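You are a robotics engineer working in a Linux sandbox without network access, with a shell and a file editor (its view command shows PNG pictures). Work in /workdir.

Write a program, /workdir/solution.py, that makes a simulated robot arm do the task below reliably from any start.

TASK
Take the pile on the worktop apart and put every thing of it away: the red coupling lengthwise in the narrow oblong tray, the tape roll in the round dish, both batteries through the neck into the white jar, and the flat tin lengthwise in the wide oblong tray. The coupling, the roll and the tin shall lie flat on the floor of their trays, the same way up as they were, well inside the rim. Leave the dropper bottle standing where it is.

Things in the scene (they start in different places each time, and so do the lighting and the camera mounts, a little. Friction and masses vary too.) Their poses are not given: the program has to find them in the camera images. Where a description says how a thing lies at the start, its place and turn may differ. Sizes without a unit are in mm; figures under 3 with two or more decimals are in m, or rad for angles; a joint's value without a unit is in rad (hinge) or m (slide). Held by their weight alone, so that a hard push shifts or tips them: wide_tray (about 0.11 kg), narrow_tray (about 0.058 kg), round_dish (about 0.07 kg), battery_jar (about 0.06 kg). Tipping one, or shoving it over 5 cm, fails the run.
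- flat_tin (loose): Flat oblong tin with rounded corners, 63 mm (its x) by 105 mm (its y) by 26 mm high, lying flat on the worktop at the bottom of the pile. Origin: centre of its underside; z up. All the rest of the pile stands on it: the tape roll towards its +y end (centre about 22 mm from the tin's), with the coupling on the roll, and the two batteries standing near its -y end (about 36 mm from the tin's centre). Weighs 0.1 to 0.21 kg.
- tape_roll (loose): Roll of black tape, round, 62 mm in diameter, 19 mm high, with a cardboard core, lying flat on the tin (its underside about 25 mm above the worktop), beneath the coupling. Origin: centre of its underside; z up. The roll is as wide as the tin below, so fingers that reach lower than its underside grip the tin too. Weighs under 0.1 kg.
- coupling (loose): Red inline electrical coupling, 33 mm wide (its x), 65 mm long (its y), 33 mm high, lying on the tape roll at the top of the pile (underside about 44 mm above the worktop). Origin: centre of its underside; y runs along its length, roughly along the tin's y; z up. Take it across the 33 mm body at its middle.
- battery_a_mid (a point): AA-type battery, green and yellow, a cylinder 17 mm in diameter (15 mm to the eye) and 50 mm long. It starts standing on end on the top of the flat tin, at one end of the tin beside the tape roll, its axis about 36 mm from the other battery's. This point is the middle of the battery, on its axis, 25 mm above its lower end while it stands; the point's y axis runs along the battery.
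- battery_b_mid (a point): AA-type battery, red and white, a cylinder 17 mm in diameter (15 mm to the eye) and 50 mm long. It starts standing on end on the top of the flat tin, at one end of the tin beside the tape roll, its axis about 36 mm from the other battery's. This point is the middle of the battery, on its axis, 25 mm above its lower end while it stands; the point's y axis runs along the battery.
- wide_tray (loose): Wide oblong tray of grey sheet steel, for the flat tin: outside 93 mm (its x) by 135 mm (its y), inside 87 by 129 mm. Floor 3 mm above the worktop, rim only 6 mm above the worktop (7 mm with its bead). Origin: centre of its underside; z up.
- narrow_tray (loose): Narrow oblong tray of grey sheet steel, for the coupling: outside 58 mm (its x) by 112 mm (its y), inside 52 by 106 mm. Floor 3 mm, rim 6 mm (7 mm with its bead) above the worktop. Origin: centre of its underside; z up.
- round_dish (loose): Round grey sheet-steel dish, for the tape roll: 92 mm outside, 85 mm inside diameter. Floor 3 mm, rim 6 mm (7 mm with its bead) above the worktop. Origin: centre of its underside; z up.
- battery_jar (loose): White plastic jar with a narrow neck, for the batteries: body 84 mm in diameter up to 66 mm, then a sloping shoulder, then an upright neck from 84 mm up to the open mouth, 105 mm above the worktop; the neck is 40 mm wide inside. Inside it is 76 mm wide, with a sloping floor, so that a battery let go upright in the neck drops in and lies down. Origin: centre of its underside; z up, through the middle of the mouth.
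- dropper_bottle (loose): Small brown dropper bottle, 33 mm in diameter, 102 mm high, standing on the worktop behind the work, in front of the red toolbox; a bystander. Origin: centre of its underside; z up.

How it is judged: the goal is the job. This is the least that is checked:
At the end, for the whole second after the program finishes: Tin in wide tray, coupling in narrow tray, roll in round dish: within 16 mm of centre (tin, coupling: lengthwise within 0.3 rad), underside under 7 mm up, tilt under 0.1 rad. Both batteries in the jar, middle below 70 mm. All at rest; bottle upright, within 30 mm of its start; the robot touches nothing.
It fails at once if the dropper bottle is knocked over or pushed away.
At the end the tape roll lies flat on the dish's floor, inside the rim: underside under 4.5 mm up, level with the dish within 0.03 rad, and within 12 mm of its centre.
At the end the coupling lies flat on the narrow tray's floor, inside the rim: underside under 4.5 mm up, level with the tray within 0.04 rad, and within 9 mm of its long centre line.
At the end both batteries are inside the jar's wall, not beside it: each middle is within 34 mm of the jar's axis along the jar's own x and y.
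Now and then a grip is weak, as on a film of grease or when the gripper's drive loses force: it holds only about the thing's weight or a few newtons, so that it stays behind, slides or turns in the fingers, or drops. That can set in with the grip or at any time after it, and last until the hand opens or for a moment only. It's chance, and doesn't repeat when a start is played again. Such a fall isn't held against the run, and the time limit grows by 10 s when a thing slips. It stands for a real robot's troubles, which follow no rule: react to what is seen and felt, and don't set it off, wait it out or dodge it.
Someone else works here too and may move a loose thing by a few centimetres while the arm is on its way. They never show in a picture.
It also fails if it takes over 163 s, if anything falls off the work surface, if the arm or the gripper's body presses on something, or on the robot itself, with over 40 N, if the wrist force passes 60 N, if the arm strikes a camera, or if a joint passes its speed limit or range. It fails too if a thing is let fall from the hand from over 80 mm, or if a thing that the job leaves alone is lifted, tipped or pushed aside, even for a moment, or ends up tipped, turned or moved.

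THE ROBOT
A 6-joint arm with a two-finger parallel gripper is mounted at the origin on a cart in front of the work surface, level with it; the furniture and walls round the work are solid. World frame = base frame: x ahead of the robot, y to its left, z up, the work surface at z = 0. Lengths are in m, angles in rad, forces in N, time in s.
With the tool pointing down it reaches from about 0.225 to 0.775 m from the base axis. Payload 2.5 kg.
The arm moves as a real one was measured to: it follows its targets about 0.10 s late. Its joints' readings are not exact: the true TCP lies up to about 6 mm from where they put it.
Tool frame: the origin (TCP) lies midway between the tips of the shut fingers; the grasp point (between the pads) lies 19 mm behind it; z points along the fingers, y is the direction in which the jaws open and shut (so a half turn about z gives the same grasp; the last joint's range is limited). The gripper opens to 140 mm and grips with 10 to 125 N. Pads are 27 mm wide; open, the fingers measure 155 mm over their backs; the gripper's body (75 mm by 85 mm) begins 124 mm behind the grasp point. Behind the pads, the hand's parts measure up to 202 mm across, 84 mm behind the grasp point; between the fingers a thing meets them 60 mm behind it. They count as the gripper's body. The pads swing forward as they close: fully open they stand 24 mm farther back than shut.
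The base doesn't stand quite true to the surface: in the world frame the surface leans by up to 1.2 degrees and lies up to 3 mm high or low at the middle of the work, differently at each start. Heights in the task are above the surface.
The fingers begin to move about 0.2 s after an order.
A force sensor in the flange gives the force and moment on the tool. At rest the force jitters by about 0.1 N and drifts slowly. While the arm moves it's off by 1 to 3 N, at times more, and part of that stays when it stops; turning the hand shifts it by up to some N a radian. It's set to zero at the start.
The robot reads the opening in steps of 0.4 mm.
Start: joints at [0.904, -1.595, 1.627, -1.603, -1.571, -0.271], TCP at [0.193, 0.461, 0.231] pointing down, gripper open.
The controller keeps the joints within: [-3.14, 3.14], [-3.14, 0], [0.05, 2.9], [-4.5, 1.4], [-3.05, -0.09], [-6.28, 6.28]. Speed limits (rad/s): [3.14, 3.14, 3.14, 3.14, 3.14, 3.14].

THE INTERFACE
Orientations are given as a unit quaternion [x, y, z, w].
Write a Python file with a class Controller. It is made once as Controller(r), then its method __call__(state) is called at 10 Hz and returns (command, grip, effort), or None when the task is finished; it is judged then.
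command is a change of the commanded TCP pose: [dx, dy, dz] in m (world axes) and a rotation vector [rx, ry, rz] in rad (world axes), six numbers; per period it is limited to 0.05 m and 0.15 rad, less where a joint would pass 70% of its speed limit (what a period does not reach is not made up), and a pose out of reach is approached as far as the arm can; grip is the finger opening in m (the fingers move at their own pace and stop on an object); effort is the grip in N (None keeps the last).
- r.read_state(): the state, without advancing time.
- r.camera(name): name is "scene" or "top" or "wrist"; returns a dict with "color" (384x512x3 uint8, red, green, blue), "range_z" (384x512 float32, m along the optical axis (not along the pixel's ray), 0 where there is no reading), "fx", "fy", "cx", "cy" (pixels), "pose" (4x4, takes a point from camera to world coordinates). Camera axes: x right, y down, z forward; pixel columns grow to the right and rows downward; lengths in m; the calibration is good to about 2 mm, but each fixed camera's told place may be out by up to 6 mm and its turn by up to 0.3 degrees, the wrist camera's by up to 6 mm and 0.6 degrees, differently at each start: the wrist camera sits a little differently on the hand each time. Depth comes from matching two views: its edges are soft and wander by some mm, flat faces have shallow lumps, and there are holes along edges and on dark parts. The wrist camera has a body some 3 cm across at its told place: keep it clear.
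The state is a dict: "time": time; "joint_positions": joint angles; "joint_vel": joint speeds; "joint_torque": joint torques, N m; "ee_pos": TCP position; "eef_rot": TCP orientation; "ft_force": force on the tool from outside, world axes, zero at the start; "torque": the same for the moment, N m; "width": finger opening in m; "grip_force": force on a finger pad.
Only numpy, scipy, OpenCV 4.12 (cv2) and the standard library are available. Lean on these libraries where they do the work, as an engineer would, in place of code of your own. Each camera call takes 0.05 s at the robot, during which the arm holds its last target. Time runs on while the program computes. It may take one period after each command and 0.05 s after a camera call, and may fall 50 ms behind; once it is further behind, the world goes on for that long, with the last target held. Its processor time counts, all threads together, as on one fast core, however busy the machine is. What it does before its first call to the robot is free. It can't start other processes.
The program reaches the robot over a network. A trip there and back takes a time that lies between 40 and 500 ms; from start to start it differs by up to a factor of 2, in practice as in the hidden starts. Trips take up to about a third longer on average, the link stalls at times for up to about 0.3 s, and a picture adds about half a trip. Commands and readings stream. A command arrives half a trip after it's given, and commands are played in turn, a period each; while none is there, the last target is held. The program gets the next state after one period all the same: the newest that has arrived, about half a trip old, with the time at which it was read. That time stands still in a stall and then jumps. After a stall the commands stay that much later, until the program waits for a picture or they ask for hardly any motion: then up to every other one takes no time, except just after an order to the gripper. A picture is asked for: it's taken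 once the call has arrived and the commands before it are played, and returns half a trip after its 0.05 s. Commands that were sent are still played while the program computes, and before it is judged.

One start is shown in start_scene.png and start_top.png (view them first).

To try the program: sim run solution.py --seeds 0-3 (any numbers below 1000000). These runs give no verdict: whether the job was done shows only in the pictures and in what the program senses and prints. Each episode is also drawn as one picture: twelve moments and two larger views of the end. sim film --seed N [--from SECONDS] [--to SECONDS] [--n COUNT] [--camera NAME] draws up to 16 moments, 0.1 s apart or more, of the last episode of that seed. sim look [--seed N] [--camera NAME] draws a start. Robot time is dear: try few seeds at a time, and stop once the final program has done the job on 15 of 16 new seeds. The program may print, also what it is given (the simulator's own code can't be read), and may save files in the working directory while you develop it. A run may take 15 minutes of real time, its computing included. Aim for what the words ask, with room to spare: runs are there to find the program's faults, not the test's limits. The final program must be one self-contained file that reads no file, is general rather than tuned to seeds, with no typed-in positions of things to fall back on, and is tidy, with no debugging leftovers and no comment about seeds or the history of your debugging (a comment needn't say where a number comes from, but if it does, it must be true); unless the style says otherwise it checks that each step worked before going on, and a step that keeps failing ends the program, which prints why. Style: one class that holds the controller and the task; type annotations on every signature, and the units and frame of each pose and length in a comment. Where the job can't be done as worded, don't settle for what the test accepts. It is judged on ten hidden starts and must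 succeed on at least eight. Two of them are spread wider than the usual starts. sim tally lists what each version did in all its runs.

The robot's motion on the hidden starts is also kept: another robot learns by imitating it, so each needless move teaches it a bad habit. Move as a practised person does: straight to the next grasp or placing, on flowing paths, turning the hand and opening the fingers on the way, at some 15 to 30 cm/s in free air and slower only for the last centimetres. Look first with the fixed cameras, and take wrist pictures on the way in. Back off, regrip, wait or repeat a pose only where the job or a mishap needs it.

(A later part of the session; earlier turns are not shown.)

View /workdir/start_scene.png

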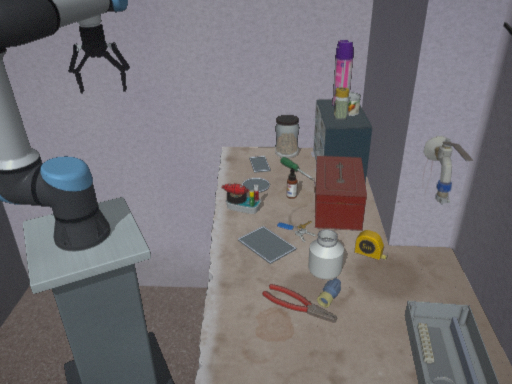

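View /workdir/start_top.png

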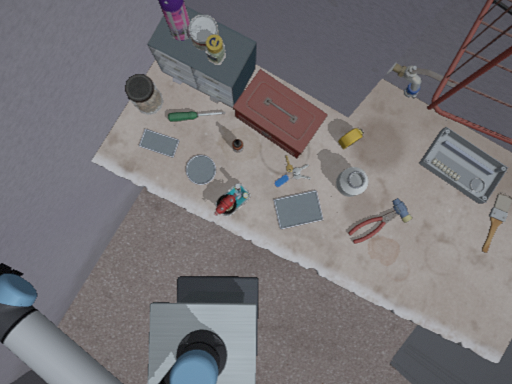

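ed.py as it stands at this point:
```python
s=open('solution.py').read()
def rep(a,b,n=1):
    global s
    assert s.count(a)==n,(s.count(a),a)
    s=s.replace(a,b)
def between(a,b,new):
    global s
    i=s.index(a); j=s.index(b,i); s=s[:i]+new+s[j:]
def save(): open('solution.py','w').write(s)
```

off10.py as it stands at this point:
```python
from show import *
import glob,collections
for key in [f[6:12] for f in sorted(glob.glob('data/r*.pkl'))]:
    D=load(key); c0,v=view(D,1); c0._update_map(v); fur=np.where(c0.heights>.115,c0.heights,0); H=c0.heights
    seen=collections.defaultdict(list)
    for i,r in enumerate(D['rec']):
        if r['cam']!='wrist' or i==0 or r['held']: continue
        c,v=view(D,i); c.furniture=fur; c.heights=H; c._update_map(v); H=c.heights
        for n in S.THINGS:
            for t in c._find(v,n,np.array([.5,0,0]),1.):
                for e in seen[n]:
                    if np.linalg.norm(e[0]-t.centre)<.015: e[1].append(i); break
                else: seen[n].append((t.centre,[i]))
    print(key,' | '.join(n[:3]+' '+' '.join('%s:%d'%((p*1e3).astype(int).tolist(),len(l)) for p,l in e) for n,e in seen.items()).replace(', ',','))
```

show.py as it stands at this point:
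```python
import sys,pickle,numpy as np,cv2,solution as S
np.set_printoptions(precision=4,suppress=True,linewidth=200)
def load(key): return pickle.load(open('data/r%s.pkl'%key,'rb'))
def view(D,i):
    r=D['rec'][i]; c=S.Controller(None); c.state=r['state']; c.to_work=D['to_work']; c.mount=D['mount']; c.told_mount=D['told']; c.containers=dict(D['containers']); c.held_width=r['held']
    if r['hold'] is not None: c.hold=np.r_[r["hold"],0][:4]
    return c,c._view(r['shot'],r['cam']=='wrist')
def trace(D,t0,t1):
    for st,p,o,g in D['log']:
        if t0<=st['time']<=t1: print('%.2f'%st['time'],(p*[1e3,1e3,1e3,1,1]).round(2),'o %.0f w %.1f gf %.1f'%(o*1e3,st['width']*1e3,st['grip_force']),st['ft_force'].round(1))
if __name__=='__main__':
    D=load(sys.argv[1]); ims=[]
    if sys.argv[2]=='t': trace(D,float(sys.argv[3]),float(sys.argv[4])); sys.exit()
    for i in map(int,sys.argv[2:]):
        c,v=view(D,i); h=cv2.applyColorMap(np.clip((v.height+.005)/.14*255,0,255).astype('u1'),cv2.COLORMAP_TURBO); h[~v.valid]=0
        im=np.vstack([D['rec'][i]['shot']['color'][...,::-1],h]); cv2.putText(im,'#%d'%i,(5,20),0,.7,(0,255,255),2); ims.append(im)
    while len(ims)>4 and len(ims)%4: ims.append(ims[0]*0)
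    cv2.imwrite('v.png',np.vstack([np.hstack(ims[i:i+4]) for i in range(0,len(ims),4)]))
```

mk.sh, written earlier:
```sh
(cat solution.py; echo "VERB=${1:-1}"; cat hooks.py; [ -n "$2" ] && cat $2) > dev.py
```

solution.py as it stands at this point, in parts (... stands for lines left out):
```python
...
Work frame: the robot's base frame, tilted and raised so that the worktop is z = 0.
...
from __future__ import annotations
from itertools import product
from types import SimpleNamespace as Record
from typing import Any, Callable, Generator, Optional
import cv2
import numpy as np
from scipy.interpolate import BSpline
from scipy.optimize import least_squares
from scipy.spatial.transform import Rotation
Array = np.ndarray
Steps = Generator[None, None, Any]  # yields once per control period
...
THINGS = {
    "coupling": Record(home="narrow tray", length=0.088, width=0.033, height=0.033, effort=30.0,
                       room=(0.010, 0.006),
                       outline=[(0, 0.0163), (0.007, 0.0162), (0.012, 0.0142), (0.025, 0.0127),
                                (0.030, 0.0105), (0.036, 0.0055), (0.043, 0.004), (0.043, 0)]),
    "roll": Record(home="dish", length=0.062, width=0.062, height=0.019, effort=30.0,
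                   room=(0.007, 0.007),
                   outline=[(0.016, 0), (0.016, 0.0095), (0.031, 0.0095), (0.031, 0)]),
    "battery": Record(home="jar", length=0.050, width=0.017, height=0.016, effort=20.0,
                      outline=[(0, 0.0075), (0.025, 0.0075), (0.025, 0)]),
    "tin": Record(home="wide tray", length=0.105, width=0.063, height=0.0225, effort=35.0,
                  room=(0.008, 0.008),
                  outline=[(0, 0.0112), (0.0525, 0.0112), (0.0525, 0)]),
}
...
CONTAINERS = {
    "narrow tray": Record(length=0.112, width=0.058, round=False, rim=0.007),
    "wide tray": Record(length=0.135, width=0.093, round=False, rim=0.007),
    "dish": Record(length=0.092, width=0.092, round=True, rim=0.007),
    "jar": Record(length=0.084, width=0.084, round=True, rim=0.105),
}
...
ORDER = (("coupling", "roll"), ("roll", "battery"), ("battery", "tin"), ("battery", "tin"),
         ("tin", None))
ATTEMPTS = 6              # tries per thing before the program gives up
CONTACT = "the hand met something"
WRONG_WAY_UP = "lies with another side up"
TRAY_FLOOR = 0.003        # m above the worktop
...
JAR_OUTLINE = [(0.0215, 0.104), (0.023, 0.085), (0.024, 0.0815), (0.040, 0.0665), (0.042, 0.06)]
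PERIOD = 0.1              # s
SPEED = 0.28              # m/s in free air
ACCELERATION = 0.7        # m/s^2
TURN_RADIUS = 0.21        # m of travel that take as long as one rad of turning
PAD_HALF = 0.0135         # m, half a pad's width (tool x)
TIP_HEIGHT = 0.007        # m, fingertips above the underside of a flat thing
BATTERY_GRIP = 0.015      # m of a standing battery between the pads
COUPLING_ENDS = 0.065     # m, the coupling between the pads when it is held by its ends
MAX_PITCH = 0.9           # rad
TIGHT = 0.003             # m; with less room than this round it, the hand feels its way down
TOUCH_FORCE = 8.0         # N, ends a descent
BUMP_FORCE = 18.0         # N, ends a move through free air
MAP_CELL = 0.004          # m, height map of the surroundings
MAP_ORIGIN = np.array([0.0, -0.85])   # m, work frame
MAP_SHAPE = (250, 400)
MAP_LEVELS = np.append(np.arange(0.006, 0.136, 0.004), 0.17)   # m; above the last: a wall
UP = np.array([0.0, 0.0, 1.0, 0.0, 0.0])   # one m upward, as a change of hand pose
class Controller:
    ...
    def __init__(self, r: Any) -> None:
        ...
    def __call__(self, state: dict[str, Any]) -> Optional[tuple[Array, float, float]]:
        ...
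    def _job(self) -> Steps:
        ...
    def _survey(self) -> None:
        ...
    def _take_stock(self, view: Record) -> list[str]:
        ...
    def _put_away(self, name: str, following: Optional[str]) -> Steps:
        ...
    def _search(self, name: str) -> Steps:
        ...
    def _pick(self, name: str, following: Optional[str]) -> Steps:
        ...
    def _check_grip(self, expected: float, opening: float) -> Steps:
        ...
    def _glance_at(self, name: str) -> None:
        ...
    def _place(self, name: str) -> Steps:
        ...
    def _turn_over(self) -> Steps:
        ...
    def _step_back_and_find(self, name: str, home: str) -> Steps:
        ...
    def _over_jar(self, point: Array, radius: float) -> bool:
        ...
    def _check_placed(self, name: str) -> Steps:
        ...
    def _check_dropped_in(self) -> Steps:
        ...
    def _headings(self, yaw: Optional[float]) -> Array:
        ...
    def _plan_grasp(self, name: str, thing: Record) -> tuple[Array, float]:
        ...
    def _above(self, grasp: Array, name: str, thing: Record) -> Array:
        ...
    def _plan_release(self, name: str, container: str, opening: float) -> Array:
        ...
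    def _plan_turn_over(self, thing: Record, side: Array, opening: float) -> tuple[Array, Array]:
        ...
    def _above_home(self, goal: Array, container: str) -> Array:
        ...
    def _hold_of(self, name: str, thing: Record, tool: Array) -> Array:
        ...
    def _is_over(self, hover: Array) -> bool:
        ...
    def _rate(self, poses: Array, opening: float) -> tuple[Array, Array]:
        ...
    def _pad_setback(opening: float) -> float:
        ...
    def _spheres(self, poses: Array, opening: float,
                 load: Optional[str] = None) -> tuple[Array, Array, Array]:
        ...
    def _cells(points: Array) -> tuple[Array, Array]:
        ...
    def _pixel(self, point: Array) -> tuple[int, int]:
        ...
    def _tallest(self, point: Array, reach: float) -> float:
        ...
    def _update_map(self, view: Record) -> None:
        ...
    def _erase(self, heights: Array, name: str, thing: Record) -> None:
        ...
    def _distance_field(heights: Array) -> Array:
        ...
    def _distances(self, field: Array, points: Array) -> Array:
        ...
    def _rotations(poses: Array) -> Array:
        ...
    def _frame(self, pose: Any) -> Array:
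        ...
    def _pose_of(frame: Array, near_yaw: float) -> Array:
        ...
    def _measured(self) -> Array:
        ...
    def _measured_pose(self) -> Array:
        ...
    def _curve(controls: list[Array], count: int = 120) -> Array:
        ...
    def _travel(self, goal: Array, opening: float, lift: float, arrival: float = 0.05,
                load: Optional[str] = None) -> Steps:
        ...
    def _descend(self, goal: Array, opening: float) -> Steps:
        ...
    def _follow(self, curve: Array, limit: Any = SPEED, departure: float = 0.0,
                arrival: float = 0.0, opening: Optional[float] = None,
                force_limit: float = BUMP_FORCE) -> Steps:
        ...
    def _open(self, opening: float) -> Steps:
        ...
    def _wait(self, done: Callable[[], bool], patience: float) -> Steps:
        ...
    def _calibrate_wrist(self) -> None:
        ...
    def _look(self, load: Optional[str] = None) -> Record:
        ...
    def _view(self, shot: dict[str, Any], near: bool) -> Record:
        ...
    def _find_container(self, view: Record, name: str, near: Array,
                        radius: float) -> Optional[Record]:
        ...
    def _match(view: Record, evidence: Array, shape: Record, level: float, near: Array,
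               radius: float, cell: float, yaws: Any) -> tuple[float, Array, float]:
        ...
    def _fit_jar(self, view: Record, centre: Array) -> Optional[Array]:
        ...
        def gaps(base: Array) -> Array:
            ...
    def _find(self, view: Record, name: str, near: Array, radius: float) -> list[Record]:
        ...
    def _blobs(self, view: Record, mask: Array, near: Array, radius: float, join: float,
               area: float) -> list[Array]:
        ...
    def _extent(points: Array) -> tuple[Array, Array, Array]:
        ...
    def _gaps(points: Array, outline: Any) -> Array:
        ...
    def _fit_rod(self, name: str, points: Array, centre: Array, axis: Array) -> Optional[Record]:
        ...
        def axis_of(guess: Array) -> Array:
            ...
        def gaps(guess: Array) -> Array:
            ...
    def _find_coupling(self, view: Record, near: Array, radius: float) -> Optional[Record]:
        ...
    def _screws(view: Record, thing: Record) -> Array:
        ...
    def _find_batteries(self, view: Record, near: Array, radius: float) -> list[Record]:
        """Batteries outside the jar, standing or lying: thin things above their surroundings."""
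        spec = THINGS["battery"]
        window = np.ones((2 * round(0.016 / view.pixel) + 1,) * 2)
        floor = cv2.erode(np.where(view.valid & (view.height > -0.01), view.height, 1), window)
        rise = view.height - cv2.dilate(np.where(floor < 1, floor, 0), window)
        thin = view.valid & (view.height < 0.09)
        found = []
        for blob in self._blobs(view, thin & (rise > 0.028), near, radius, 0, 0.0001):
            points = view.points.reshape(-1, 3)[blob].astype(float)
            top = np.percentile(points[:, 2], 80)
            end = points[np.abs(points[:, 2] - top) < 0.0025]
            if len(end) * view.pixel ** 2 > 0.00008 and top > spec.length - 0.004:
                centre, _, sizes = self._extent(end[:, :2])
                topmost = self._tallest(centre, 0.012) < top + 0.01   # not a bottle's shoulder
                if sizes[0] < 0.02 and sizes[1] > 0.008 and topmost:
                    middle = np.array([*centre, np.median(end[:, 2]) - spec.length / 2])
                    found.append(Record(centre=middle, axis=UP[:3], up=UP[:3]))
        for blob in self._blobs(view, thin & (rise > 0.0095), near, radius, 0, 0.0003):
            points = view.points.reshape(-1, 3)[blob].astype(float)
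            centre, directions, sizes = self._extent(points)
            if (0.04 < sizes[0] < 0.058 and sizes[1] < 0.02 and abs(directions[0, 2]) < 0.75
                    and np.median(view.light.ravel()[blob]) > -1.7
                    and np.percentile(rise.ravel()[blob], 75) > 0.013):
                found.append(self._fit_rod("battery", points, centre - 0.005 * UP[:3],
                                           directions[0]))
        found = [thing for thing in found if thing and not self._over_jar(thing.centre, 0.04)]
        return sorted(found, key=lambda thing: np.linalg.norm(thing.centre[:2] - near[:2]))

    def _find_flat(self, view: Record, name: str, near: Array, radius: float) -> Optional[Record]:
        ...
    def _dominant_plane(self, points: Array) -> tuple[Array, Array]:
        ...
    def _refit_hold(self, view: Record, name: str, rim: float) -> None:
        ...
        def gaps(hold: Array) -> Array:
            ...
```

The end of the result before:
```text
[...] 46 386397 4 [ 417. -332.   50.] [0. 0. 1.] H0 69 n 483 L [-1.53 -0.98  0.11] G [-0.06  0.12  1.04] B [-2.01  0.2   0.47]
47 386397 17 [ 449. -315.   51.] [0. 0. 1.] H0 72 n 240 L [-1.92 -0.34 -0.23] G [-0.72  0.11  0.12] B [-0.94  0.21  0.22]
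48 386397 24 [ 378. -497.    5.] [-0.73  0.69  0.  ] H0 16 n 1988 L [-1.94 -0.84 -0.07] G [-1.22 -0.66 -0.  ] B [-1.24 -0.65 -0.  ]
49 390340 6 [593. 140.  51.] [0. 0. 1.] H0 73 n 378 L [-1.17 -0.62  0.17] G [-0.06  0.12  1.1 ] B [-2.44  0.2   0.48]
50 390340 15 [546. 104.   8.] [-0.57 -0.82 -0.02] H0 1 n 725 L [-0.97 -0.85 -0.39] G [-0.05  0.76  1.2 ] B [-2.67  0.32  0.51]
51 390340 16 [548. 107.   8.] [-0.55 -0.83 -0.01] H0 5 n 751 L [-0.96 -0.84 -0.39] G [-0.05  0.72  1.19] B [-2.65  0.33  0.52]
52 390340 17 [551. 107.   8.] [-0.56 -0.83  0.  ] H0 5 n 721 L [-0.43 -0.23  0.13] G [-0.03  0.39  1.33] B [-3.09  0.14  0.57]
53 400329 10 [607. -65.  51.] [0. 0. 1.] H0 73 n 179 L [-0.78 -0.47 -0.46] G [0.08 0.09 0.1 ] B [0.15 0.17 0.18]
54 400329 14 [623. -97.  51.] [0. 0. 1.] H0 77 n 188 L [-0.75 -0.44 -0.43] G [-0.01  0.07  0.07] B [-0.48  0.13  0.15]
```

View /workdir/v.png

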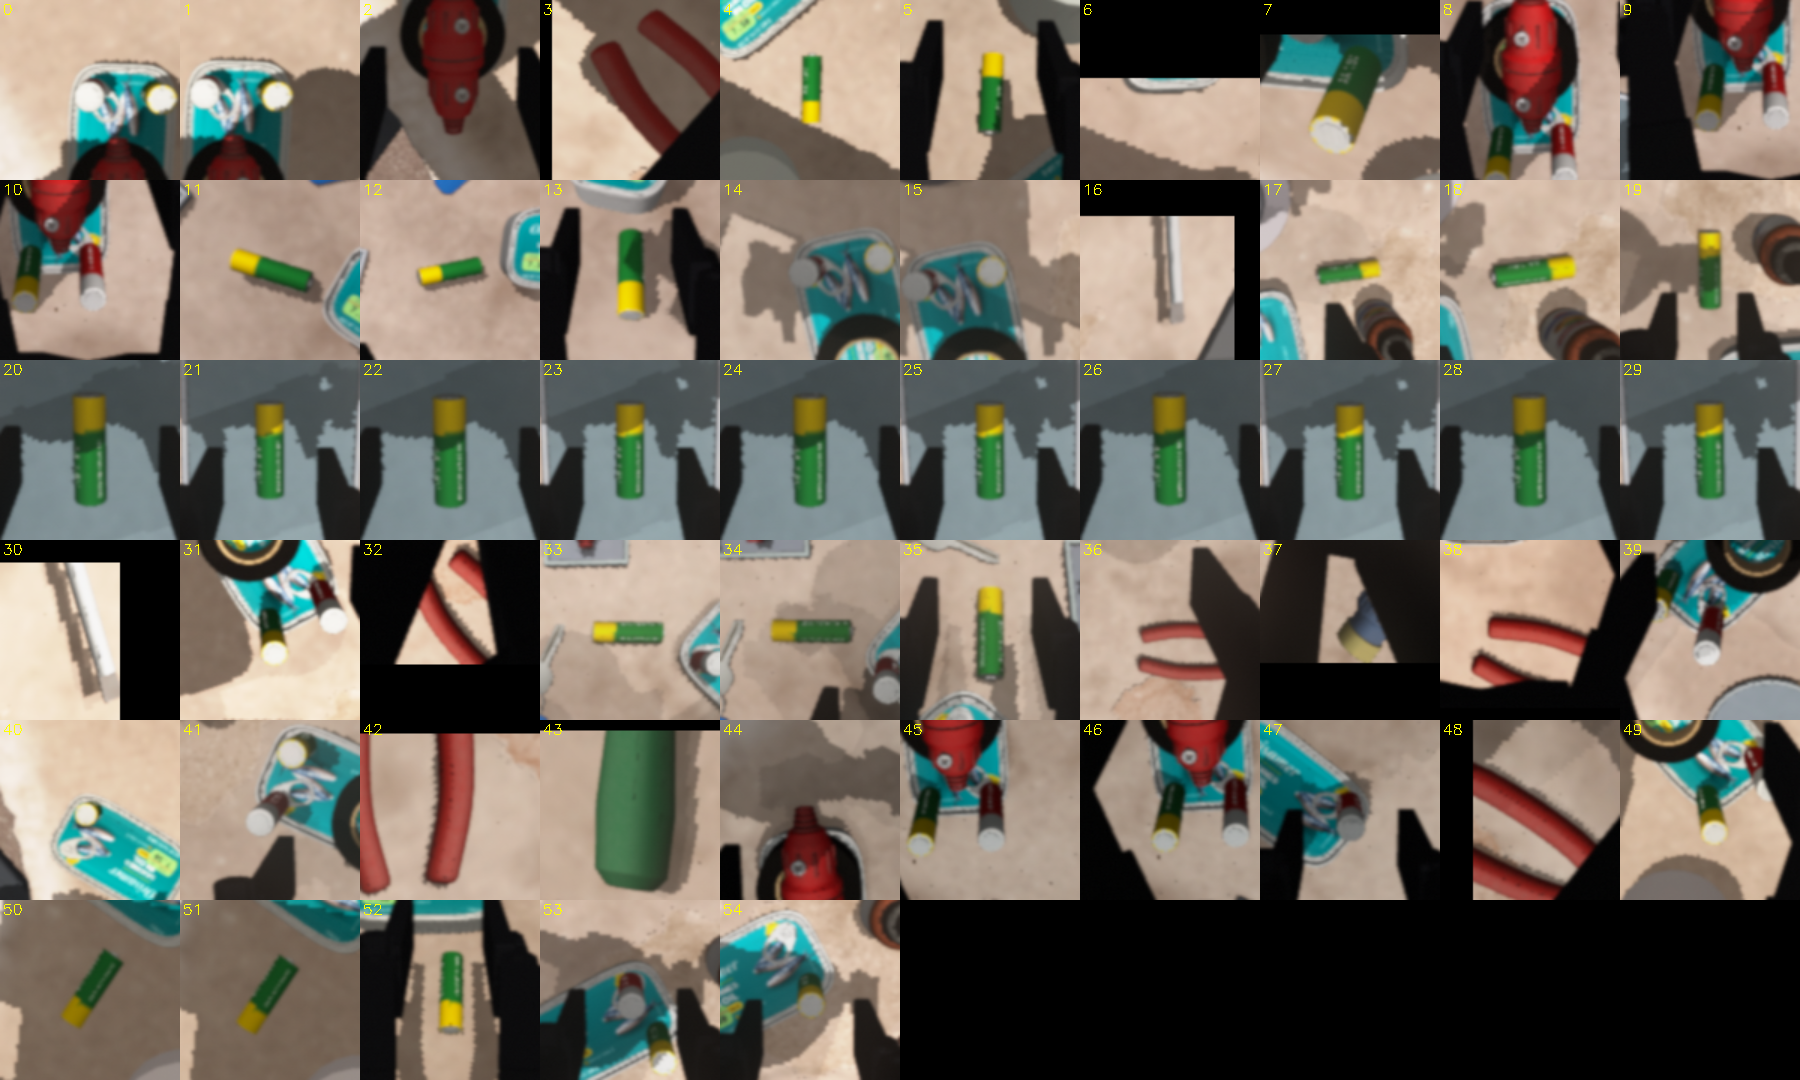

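```bash
cd /workdir && cat > e.py <<'E'
from ed import *
rep('''        thin = view.valid & (view.height < 0.09)
        found = []
        for blob in self._blobs(view, thin & (rise > 0.028), near, radius, 0, 0.0001):
            points = view.points.reshape(-1, 3)[blob].astype(float)
            top = np.percentile(points[:, 2], 80)
            end = points[np.abs(points[:, 2] - top) < 0.0025]
            if len(end) * view.pixel ** 2 > 0.00008 and top > spec.length - 0.004:
                centre, _, sizes = self._extent(end[:, :2])
                topmost = self._tallest(centre, 0.012) < top + 0.01   # not a bottle's shoulder
                if sizes[0] < 0.02 and sizes[1] > 0.008 and topmost:
''','''        thin = view.valid & (view.height < 0.09)
        green, red = view.green.ravel() > 0.35, view.green.ravel() < -0.4
        yellow = (view.blue.ravel() < -0.8) & ~red
        white = (view.blue.ravel() > 0.07) & ~green & ~red
        found = []
        for blob in self._blobs(view, thin & (rise > 0.028), near, radius, 0, 0.0001):
            points = view.points.reshape(-1, 3)[blob].astype(float)
            top = np.percentile(points[:, 2], 80)
            at_top = np.abs(points[:, 2] - top) < 0.0025
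            end = points[at_top]
            if len(end) * view.pixel ** 2 > 0.00008 and top > spec.length - 0.004:
                centre, _, sizes = self._extent(end[:, :2])
                topmost = self._tallest(centre, 0.012) < top + 0.01   # not a bottle's shoulder
                bare = red[blob[at_top]].mean() < 0.5 and white[blob[at_top]].mean() > 0.15
                if sizes[0] < 0.02 and sizes[1] > 0.008 and topmost and bare:
''')
rep('''            if (0.04 < sizes[0] < 0.058 and sizes[1] < 0.02 and abs(directions[0, 2]) < 0.75
                    and np.median(view.light.ravel()[blob]) > -1.7
                    and np.percentile(rise.ravel()[blob], 75) > 0.013):
''','''            two_coloured = any(body[blob].mean() > 0.25 and cap[blob].mean() > 0.12
                               for body, cap in ((green, yellow), (red, white)))
            if (0.04 < sizes[0] < 0.058 and sizes[1] < 0.02 and abs(directions[0, 2]) < 0.75
                    and two_coloured and np.percentile(rise.ravel()[blob], 75) > 0.013):
''')
save()
E
python3 off10.py > a.txt; python3 e.py; python3 off10.py > b.txt; for f in a b; do sed 's/.*| bat/bat/; s/| tin.*//' $f.txt > $f.2; done; paste -d'\n' a.2 b.2
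```

```text
bat [503,17,50]:7 [521,-11,50]:3 [436,-47,46]:1 [319,-448,5]:1 [510,-93,7]:2 
bat [503,17,50]:7 [521,-11,50]:3 [510,-93,7]:2 
bat [447,-11,50]:2 [464,-44,50]:2
bat [447,-11,50]:2 [464,-44,50]:2
bat [620,142,50]:3 [656,146,50]:2 [634,129,16]:1
bat [620,142,50]:3 [656,146,50]:2
bat [465,-344,50]:6 [429,-338,50]:5 [454,-305,47]:1 [442,-214,7]:3 
bat [465,-344,50]:6 [429,-338,50]:5 [442,-214,7]:3 
bat [475,-383,50]:3 [452,-413,50]:3 
bat [475,-383,50]:3 [452,-413,50]:3 
bat [504,-81,50]:5 [540,-77,50]:3 [537,-169,45]:1 [726,-22,8]:1 [600,-56,7]:3 [588,129,10]:10 
bat [504,-81,50]:5 [540,-77,50]:3 [600,-56,7]:3 [588,129,10]:10 
bat [612,56,50]:3 [647,64,50]:4 [729,-23,9]:1 [304,-609,5]:1 
bat [612,56,50]:3 [647,64,50]:4 
bat [437,-320,50]:4 [347,-300,46]:1 [374,-335,37]:1 [421,-353,50]:3 [485,-327,7]:3 [374,-459,4]:1 [415,-590,60]:1 
bat [437,-320,50]:4 [421,-353,50]:3 [485,-327,7]:3 
bat [531,-130,47]:1 [507,-161,50]:3 [545,-172,50]:3 [728,-21,8]:1 
bat [507,-161,50]:3 [545,-172,50]:3 
bat [382,-365,50]:4 [412,-385,50]:3 [374,-462,5]:2 
bat [382,-365,50]:4 [412,-385,50]:3 
bat [475,-375,49]:1 [428,-383,50]:3 [449,-413,50]:3 
bat [428,-383,50]:3 [449,-413,50]:3 
bat [449,-57,50]:6 [415,-70,50]:3 
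bat [449,-57,50]:6 [415,-70,50]:3 
bat [555,-103,50]:3 [468,-133,46]:1 [561,-140,50]:3 [342,-463,5]:1 [716,92,21]:1 
bat [555,-103,50]:3 [561,-140,50]:3 
bat [448,-313,50]:6 [416,-332,50]:5 [383,-232,39]:1 [377,-497,5]:1 
bat [448,-313,50]:6 [416,-332,50]:5 
bat [592,140,50]:3 [612,172,50]:3 [546,103,8]:3 
bat [592,140,50]:3 [612,172,50]:3 [546,103,8]:3 
bat [426,-368,50]:1 [390,-381,50]:1
bat [426,-368,50]:1 [390,-381,50]:1
bat [606,-65,50]:3 [535,-121,46]:1 [623,-96,50]:4 
bat [606,-65,50]:3 [623,-96,50]:4
```

```bash
cd /workdir && cat drop.py; echo ----; cat d1.py; echo ----; cat d2.py
```

```text
_H=Controller
class Controller(_H):
    """test harness: lets go of chosen things in mid-carry"""
    def __init__(s,r):
        super().__init__(r); s.todo=dict(DROPS); s.cur=None; s.n=0; s.o=0
    def _place(s,name):
        s.cur=name; s.n=0
        out=yield from super()._place(name)
        s.cur=None; return out
    def __call__(s,st):
        out=super().__call__(st)
        if out is None: return out
        s.n+=1
        if s.cur in s.todo and s.n==s.todo[s.cur]: s.P('DROP',s.cur,s.pose); del s.todo[s.cur]; s.o=2; s.w=s.held_width+.012
        if s.o: s.o-=1; out=(out[0],s.w,out[2])
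        return out
----
DROPS={}
_H=Controller
class Controller(_H):
    """test harness: lets go of chosen things in mid-carry"""
    def __init__(s,r):
        super().__init__(r); s.todo=dict(DROPS); s.cur=None; s.n=0; s.o=0
    def _place(s,name):
        s.cur=name; s.n=0
        out=yield from super()._place(name)
        s.cur=None; return out
    def __call__(s,st):
        out=super().__call__(st)
        if out is None: return out
        s.n+=1
        if s.cur in s.todo and s.n==s.todo[s.cur]: s.P('DROP',s.cur,s.pose); del s.todo[s.cur]; s.o=2; s.w=s.held_width+.012
        if s.o: s.o-=1; out=(out[0],s.w,out[2])
        return out
    def _survey(s):
        super()._survey(); k=int(abs(s.rec[1]['shot']['pose'][0,3])*1e6)
        s.todo={'battery':2+k%3}
----
DROPS={}
_H=Controller
class Controller(_H):
    """test harness: lets go of chosen things in mid-carry"""
    def __init__(s,r):
        super().__init__(r); s.todo=dict(DROPS); s.cur=None; s.n=0; s.o=0
    def _place(s,name):
        s.cur=name; s.n=0
        out=yield from super()._place(name)
        s.cur=None; return out
    def __call__(s,st):
        out=super().__call__(st)
        if out is None: return out
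        s.n+=1
        if s.cur in s.todo and s.n==s.todo[s.cur]: s.P('DROP',s.cur,s.pose); del s.todo[s.cur]; s.o=2; s.w=s.held_width+.012
        if s.o: s.o-=1; out=(out[0],s.w,out[2])
        return out
    def _survey(s):
        super()._survey(); s.k=k=int(abs(s.rec[1]['shot']['pose'][0,3])*1e6)
        s.todo={'battery':2+k%3}; s.forced=False
    def _rate(s,poses,o):
        c,r=super()._rate(poses,o)
        if s.k==357332 and not s.forced and o<.045 and not s.held_width: c=c+100*(abs(poses[:,4])>.3)
        if s.held_width and abs(s.hold[2])<.3 and s.held_width<.02: s.forced=True
        return c,r
```

```bash
cd /workdir && sed 's/s.cur=name; s.n=0/s.nb=getattr(s,"nb",0)+(name=="battery"); s.cur=name if s.nb>=2 else None; s.n=0/' d2.py > d3.py && sh mk.sh 1 d3.py && sim run dev.py --seeds 15 2>&1 | cut -c1-220 | tail -90
```

```text
seed 15: ran (55.82 s, 1.48 s of it while the program computed)
  peaks (forces smoothed over 0.04 s; joint_speed as a share of its limit): {'wrist_N': 5.73, 'joint_speed': 0.47}
  printed:
      [0.0] #1 jar [512.6  11.2] d[12.6 11.2] yaw 0.000 score 0.64
      [0.0] #1 wide tray [591.2 131.2] d[ 91.2 131.2] yaw 1.208 score 0.82
      [0.0] #1 narrow tray [ 420. -440.] d[ -80. -440.] yaw 1.434 score 0.80
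      [0.0] #1 dish [ 402.6 -191.2] d[ -97.4 -191.2] yaw 0.000 score 0.73
      [0.0] #1 coupling [ 533.9 -145.7   55.9] d[  33.9 -145.7   55.9] axis[-0.22  0.98  0.  ] tilt 0.000
      [3.6] #2 coupling [ 531.  -141.6   59.9] d[-2.9  4.1  4. ] axis[-0.23  0.97  0.01] tilt 0.005[0.231  0.0494 0.9717]
      [3.6] descend [ 0.5339 -0.1457  0.1066  1.7905  0.    ] [ 0.531  -0.1416  0.0498  1.8022  0.    ] open 0.057 room 0.0131
      [4.8] #3 narrow tray [ 420. -440.] d[0. 0.] yaw 1.434 score 0.79
      [4.8] #3 roll [ 530.5 -139.7   34. ] d[ -3.3   6.  -21.8] axis[ 1. -0.  0.] tilt 0.007
      [7.2] #4 hold [ 0.     -0.0101 -0.      0.    ] [ 0.     -0.0101 -0.      0.    ]
      [7.2] #4 narrow tray [ 420. -440.] d[0. 0.] yaw 1.464 score 0.47
      [7.2] descend [ 0.42   -0.44    0.0549  1.4344  0.    ] [ 0.42   -0.44    0.0101  1.4644  0.    ] open 0.0 room 0.0135
      [8.5] #5 coupling [ 420.5 -438.8   19.4] d[ 0.5  1.2 19.4] axis[-0.12 -0.99  0.02] tilt 0.016[ 0.2205 -0.0115  0.9753]
      [8.5] #5 narrow tray [ 420.  -441.2] d[ 0.  -1.2] yaw 1.464 score 0.61
      [10.6] #6 roll [ 530.3 -138.7   33.9] d[-0.2  1.  -0.1] axis[ 1. -0.  0.] tilt 0.003
      [10.6] descend [ 0.5305 -0.1397  0.0998  1.4644  0.    ] [ 0.5303 -0.1387  0.0281  1.4644  0.    ] open 0.086 room 0.0189
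      [11.9] #7 dish NONE score 0.10
      [11.9] #7 battery [540.8 -77.5  50.4] d[ 6.9 68.2 -5.5] axis[0. 0. 1.] tilt 0.000 [504.9 -81.6  50.4] d[-29.   64.1  -5.5] axis[0. 0. 1.] tilt 0.000
      [13.5] #8 hold [ 0.     -0.0058  0.      0.    ] [ 0.     -0.0058  0.      0.    ]
      [13.5] #8 dish [ 401.4 -189.4] d[-1.2  1.8] yaw 0.000 score 0.50
      [13.5] descend [ 0.4026 -0.1912  0.0524  1.4644  0.    ] [ 0.4014 -0.1894  0.0074  1.4644  0.    ] open 0.0 room 0.0506
      [14.8] #9 roll [ 400.9 -189.6   11.6] d[-0.5 -0.2 11.6] axis[ 1. -0.  0.] tilt 0.004
      [14.8] #9 dish [ 401.4 -191.2] d[ 0.  -1.8] yaw 0.000 score 0.63
      [16.5] #10 battery [542.3 -77.5  50.4] d[1.5 0.  0. ] axis[0. 0. 1.] tilt 0.000 [506.5 -81.8  50.6] d[-34.3  -4.3   0.2] axis[0. 0. 1.] tilt 0.000
      [16.5] descend [ 0.5408 -0.0775  0.1004  0.679   0.    ] [ 0.5423 -0.0775  0.0604  0.679   0.    ] open 0.041 room 0.0143
      [17.5] #11 jar NONE score 0.17
      [17.5] #11 tin [ 526.5 -114.8   11.6] d[ -7.4  30.8 -44.3] axis[-0.13  0.99  0.  ] tilt 0.003
    19.0 s, battery: moved in the fingers, allowing for it
      [19.0] #12 hold [ 0.      0.0101 -1.5708  0.    ] [-0.0006  0.0123 -1.5296  0.    ]
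      [19.0] #12 jar [512.1  13.6] d[-0.5  2.4] yaw 0.000 score 0.59
      [19.0] descend [0.5126 0.0112 0.1653 0.679  0.    ] [ 0.513   0.0143  0.1076  0.679  -0.0412] open 0.0 room 0.0844
      [21.9] #14 battery [505.5 -81.2  50.5] d[-1.   0.6 -0.1] axis[0. 0. 1.] tilt 0.000
      [21.9] descend [ 0.5065 -0.0818  0.0998  0.679   0.    ] [ 0.5055 -0.0812  0.0606  0.679   0.    ] open 0.041 room 0.0301
      [22.7] #14 tin [ 526.1 -115.1   11.5] d[ -7.8  30.5 -44.4] axis[-0.14  0.99  0.  ] tilt 0.002
      [23.3] DROP battery [ 0.5056 -0.0803  0.1124  0.679   0.    ]
    24.1 s, battery: slipped out of the fingers
      [24.6] #15 battery NONE
      [25.7] #16 battery NONE
      [26.9] #17 battery NONE
      [28.3] #18 battery NONE
      [29.7] #19 battery [457.7  -2.8   7.7] d[ -50.9   38.3 -151.1] axis[-0.54  0.84 -0.  ] tilt 0.004
      [32.3] #20 battery [459.8  -8.2   7.7] d[ 2.1 -5.4 -0. ] axis[-0.56  0.83 -0.  ] tilt 0.003
      [36.1] #21 battery [462.   -6.6   8. ] d[2.2 1.7 0.3] axis[-0.57  0.82  0.  ] tilt 0.001
      [39.7] #22 battery [460.1  -7.    7.7] d[-1.9 -0.4 -0.3] axis[-0.54  0.84 -0.01] tilt 0.008
      [40.9] #23 battery [459.5  -3.3   7.5] d[-0.6  3.7 -0.1] axis[-0.54  0.84 -0.01] tilt 0.007
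    42.1 s, battery: it does not keep still
      [43.3] #24 battery [459.8  -8.4   7.6] d[ 0.3 -5.1  0.1] axis[-0.56  0.83 -0.  ] tilt 0.001
      [46.9] #25 battery [462.5  -6.7   7.8] d[2.7 1.7 0.2] axis[-0.56  0.83  0.01] tilt 0.009
      [50.5] #26 battery [459.6  -8.3   7.7] d[-2.9 -1.5 -0.1] axis[-0.55  0.83 -0.01] tilt 0.009
      [51.9] #27 battery [460.   -3.1   7.5] d[ 0.4  5.2 -0.2] axis[-0.55  0.83 -0.01] tilt 0.009
    53.2 s, battery: it does not keep still
      [54.3] #28 battery [459.6  -8.1   7.7] d[-0.4 -5.   0.2] axis[-0.55  0.83 -0.01] tilt 0.007
      [54.3] descend [ 0.4563  0.0025  0.1009 -0.987   0.9   ] [ 0.4559 -0.0026  0.0131 -0.9857  0.9   ] open 0.026 room -0.0085
    Stopped: there is no room for the hand to go down
    key 357332 rooms [13, 14, 19, 51, 14, 84, 30, -8] cpu top [0.12 0.08 0.07 0.06]
seed 15 drawn, picture: /workdir/pics/film_39_15.png
1 run
```

View /workdir/pics/film_39_15.png

```bash
cd /workdir && python3 show.py 357332 15 16 17 18 19 20 21 22
```

View /workdir/v.png

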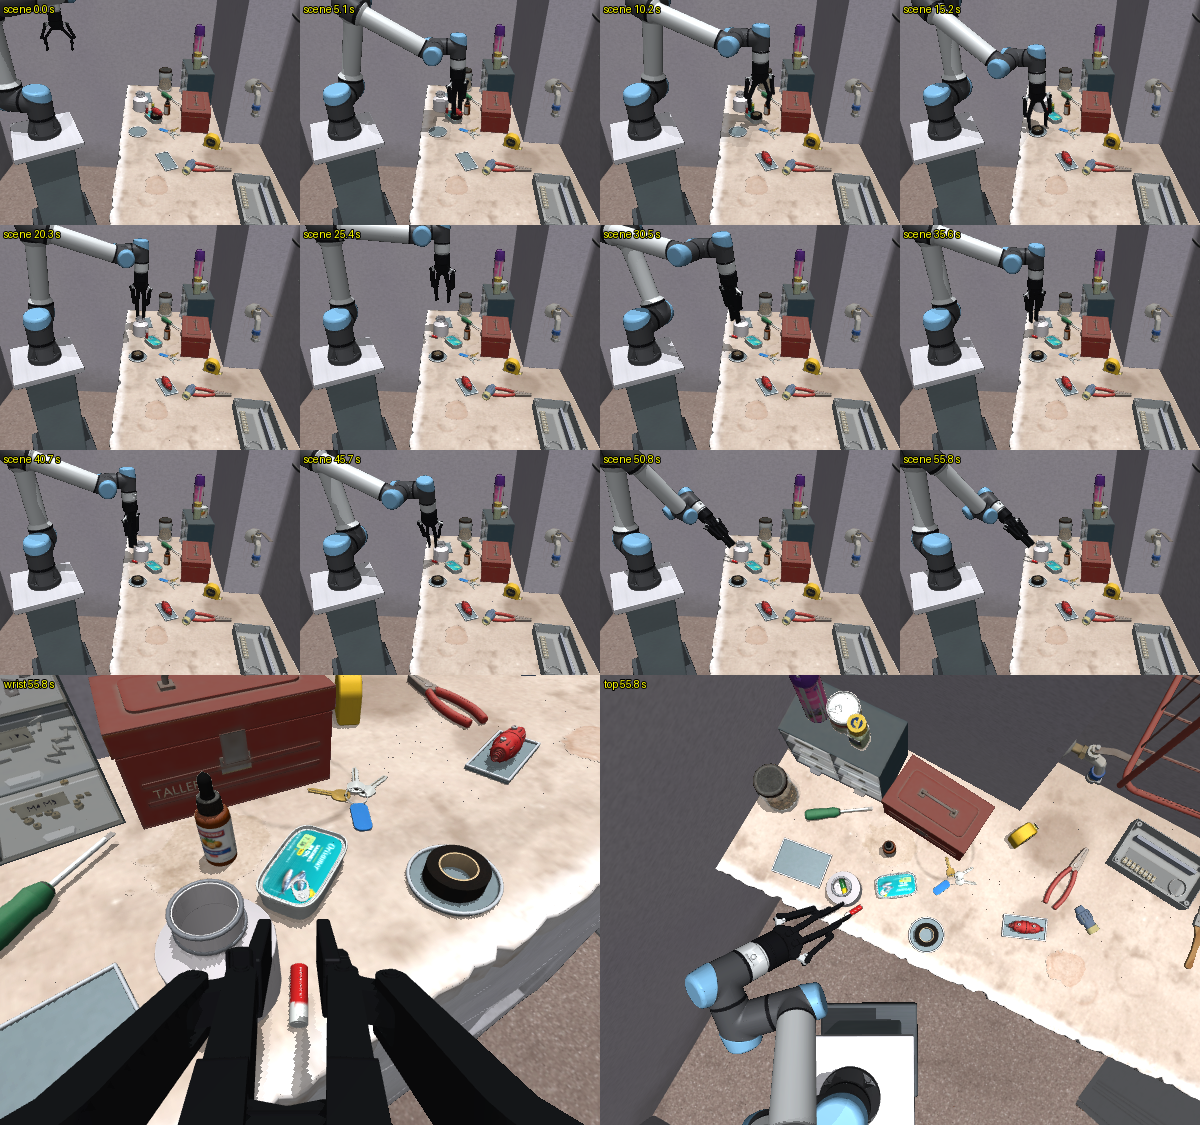

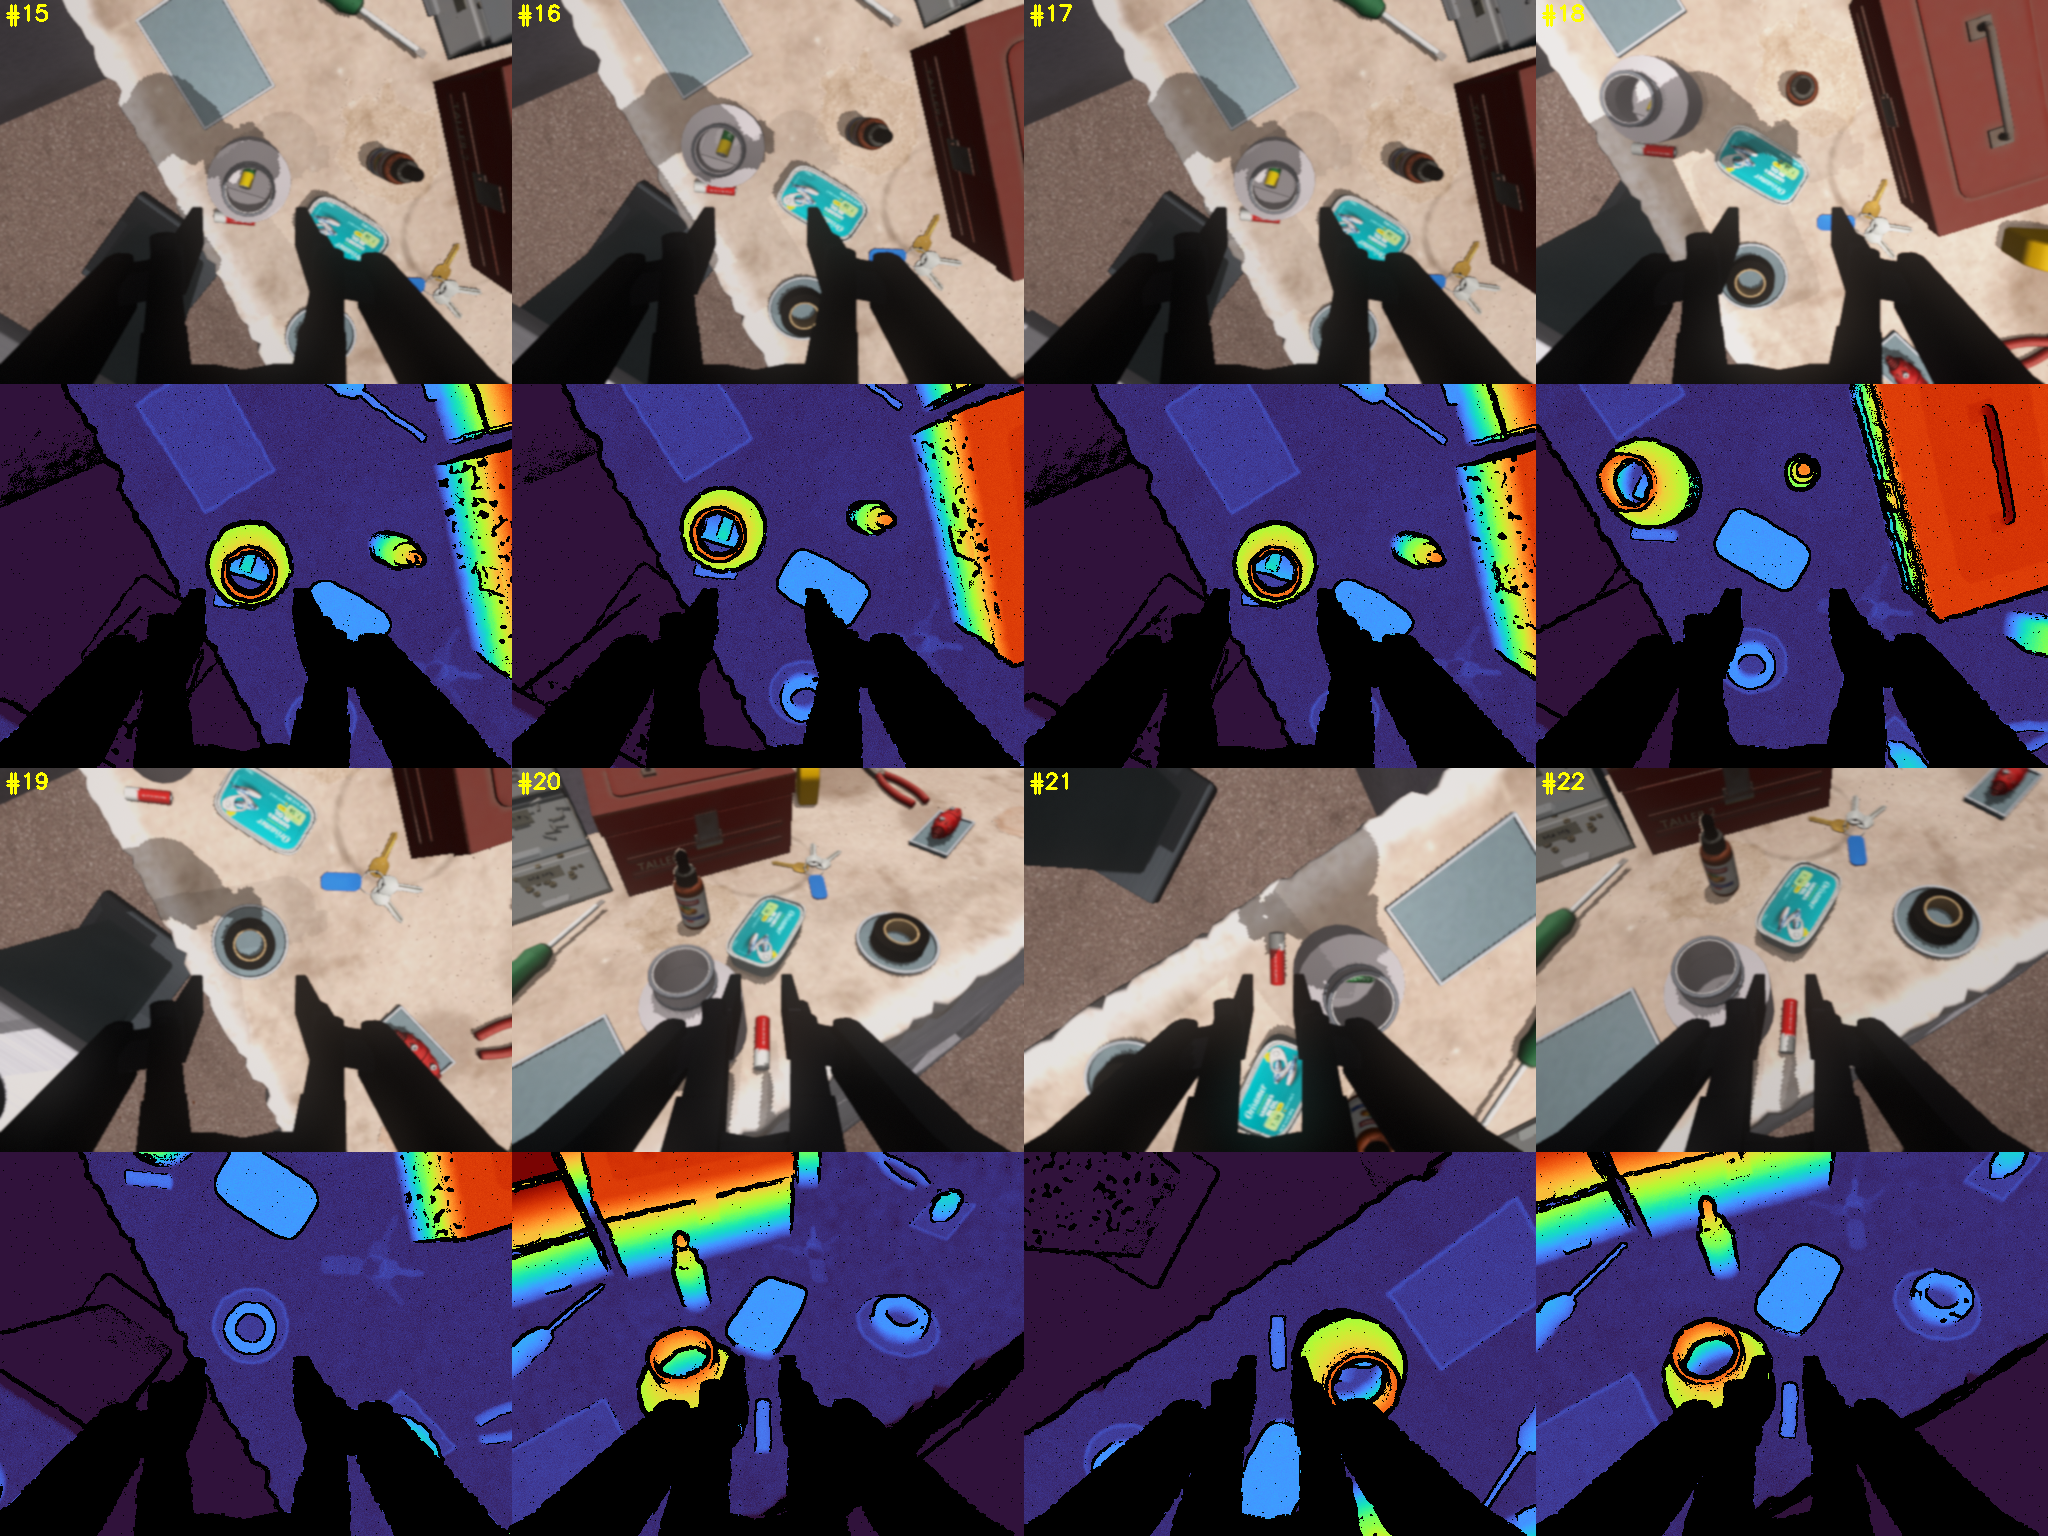

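```bash
cd /workdir && cat > off12.py <<'E'
from show import *
D=load('357332'); c0,v=view(D,1); c0._update_map(v); fur=np.where(c0.heights>.115,c0.heights,0)
for i in (16,18,19,20,21,22):
    c,v=view(D,i); c.furniture=fur
    window = np.ones((2 * round(0.016 / v.pixel) + 1,) * 2)
    floor = cv2.erode(np.where(v.valid & (v.height > -0.01), v.height, 1), window)
    rise = v.height - cv2.dilate(np.where(floor < 1, floor, 0), window)
    green, red = v.green.ravel() > 0.35, v.green.ravel() < -0.4
    white = (v.blue.ravel() > 0.07) & ~green & ~red
    for b in c._blobs(v,v.valid&(v.height<.09)&(rise>.0095),np.array([.46,-.005,0]),.03,0,.0002):
        p=v.points.reshape(-1,3)[b].astype(float); e=c._extent(p)
        print(i,e[0],e[2],red[b].mean().round(2),white[b].mean().round(2),np.percentile(rise.ravel()[b],75), np.percentile(v.blue.ravel()[b][~red[b]],[10,50,90]))
E
python3 off12.py
```

```text
16 [ 0.4601 -0.0059  0.015 ] [0.0459 0.012  0.0057] 0.61 0.35 0.01200065 [0.0437 0.1793 0.1845]
18 [ 0.4696 -0.0217  0.0133] [0.0156 0.0121 0.007 ] 0.77 0.02 0.014923275 [-0.3408 -0.0486  0.0664]
19 [ 0.458  -0.0049  0.0123] [0.0481 0.0138 0.009 ] 0.65 0.23 0.0170499 [-0.2038  0.1397  0.159 ]
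19 [ 0.4866 -0.0122  0.0316] [0.0535 0.028  0.0071] 0.0 1.0 0.045635834 [0.0971 0.1083 0.1112]
20 [ 0.4583 -0.0064  0.0125] [0.0467 0.012  0.0081] 0.6 0.34 0.017021682 [0.0025 0.1689 0.1808]
21 [ 0.4611 -0.0047  0.0133] [0.0462 0.0125 0.0068] 0.66 0.27 0.017025666 [-0.2165  0.145   0.1538]
22 [ 0.4584 -0.0059  0.0133] [0.0467 0.0127 0.0064] 0.63 0.31 0.016836178 [-0.0425  0.1668  0.1825]
```

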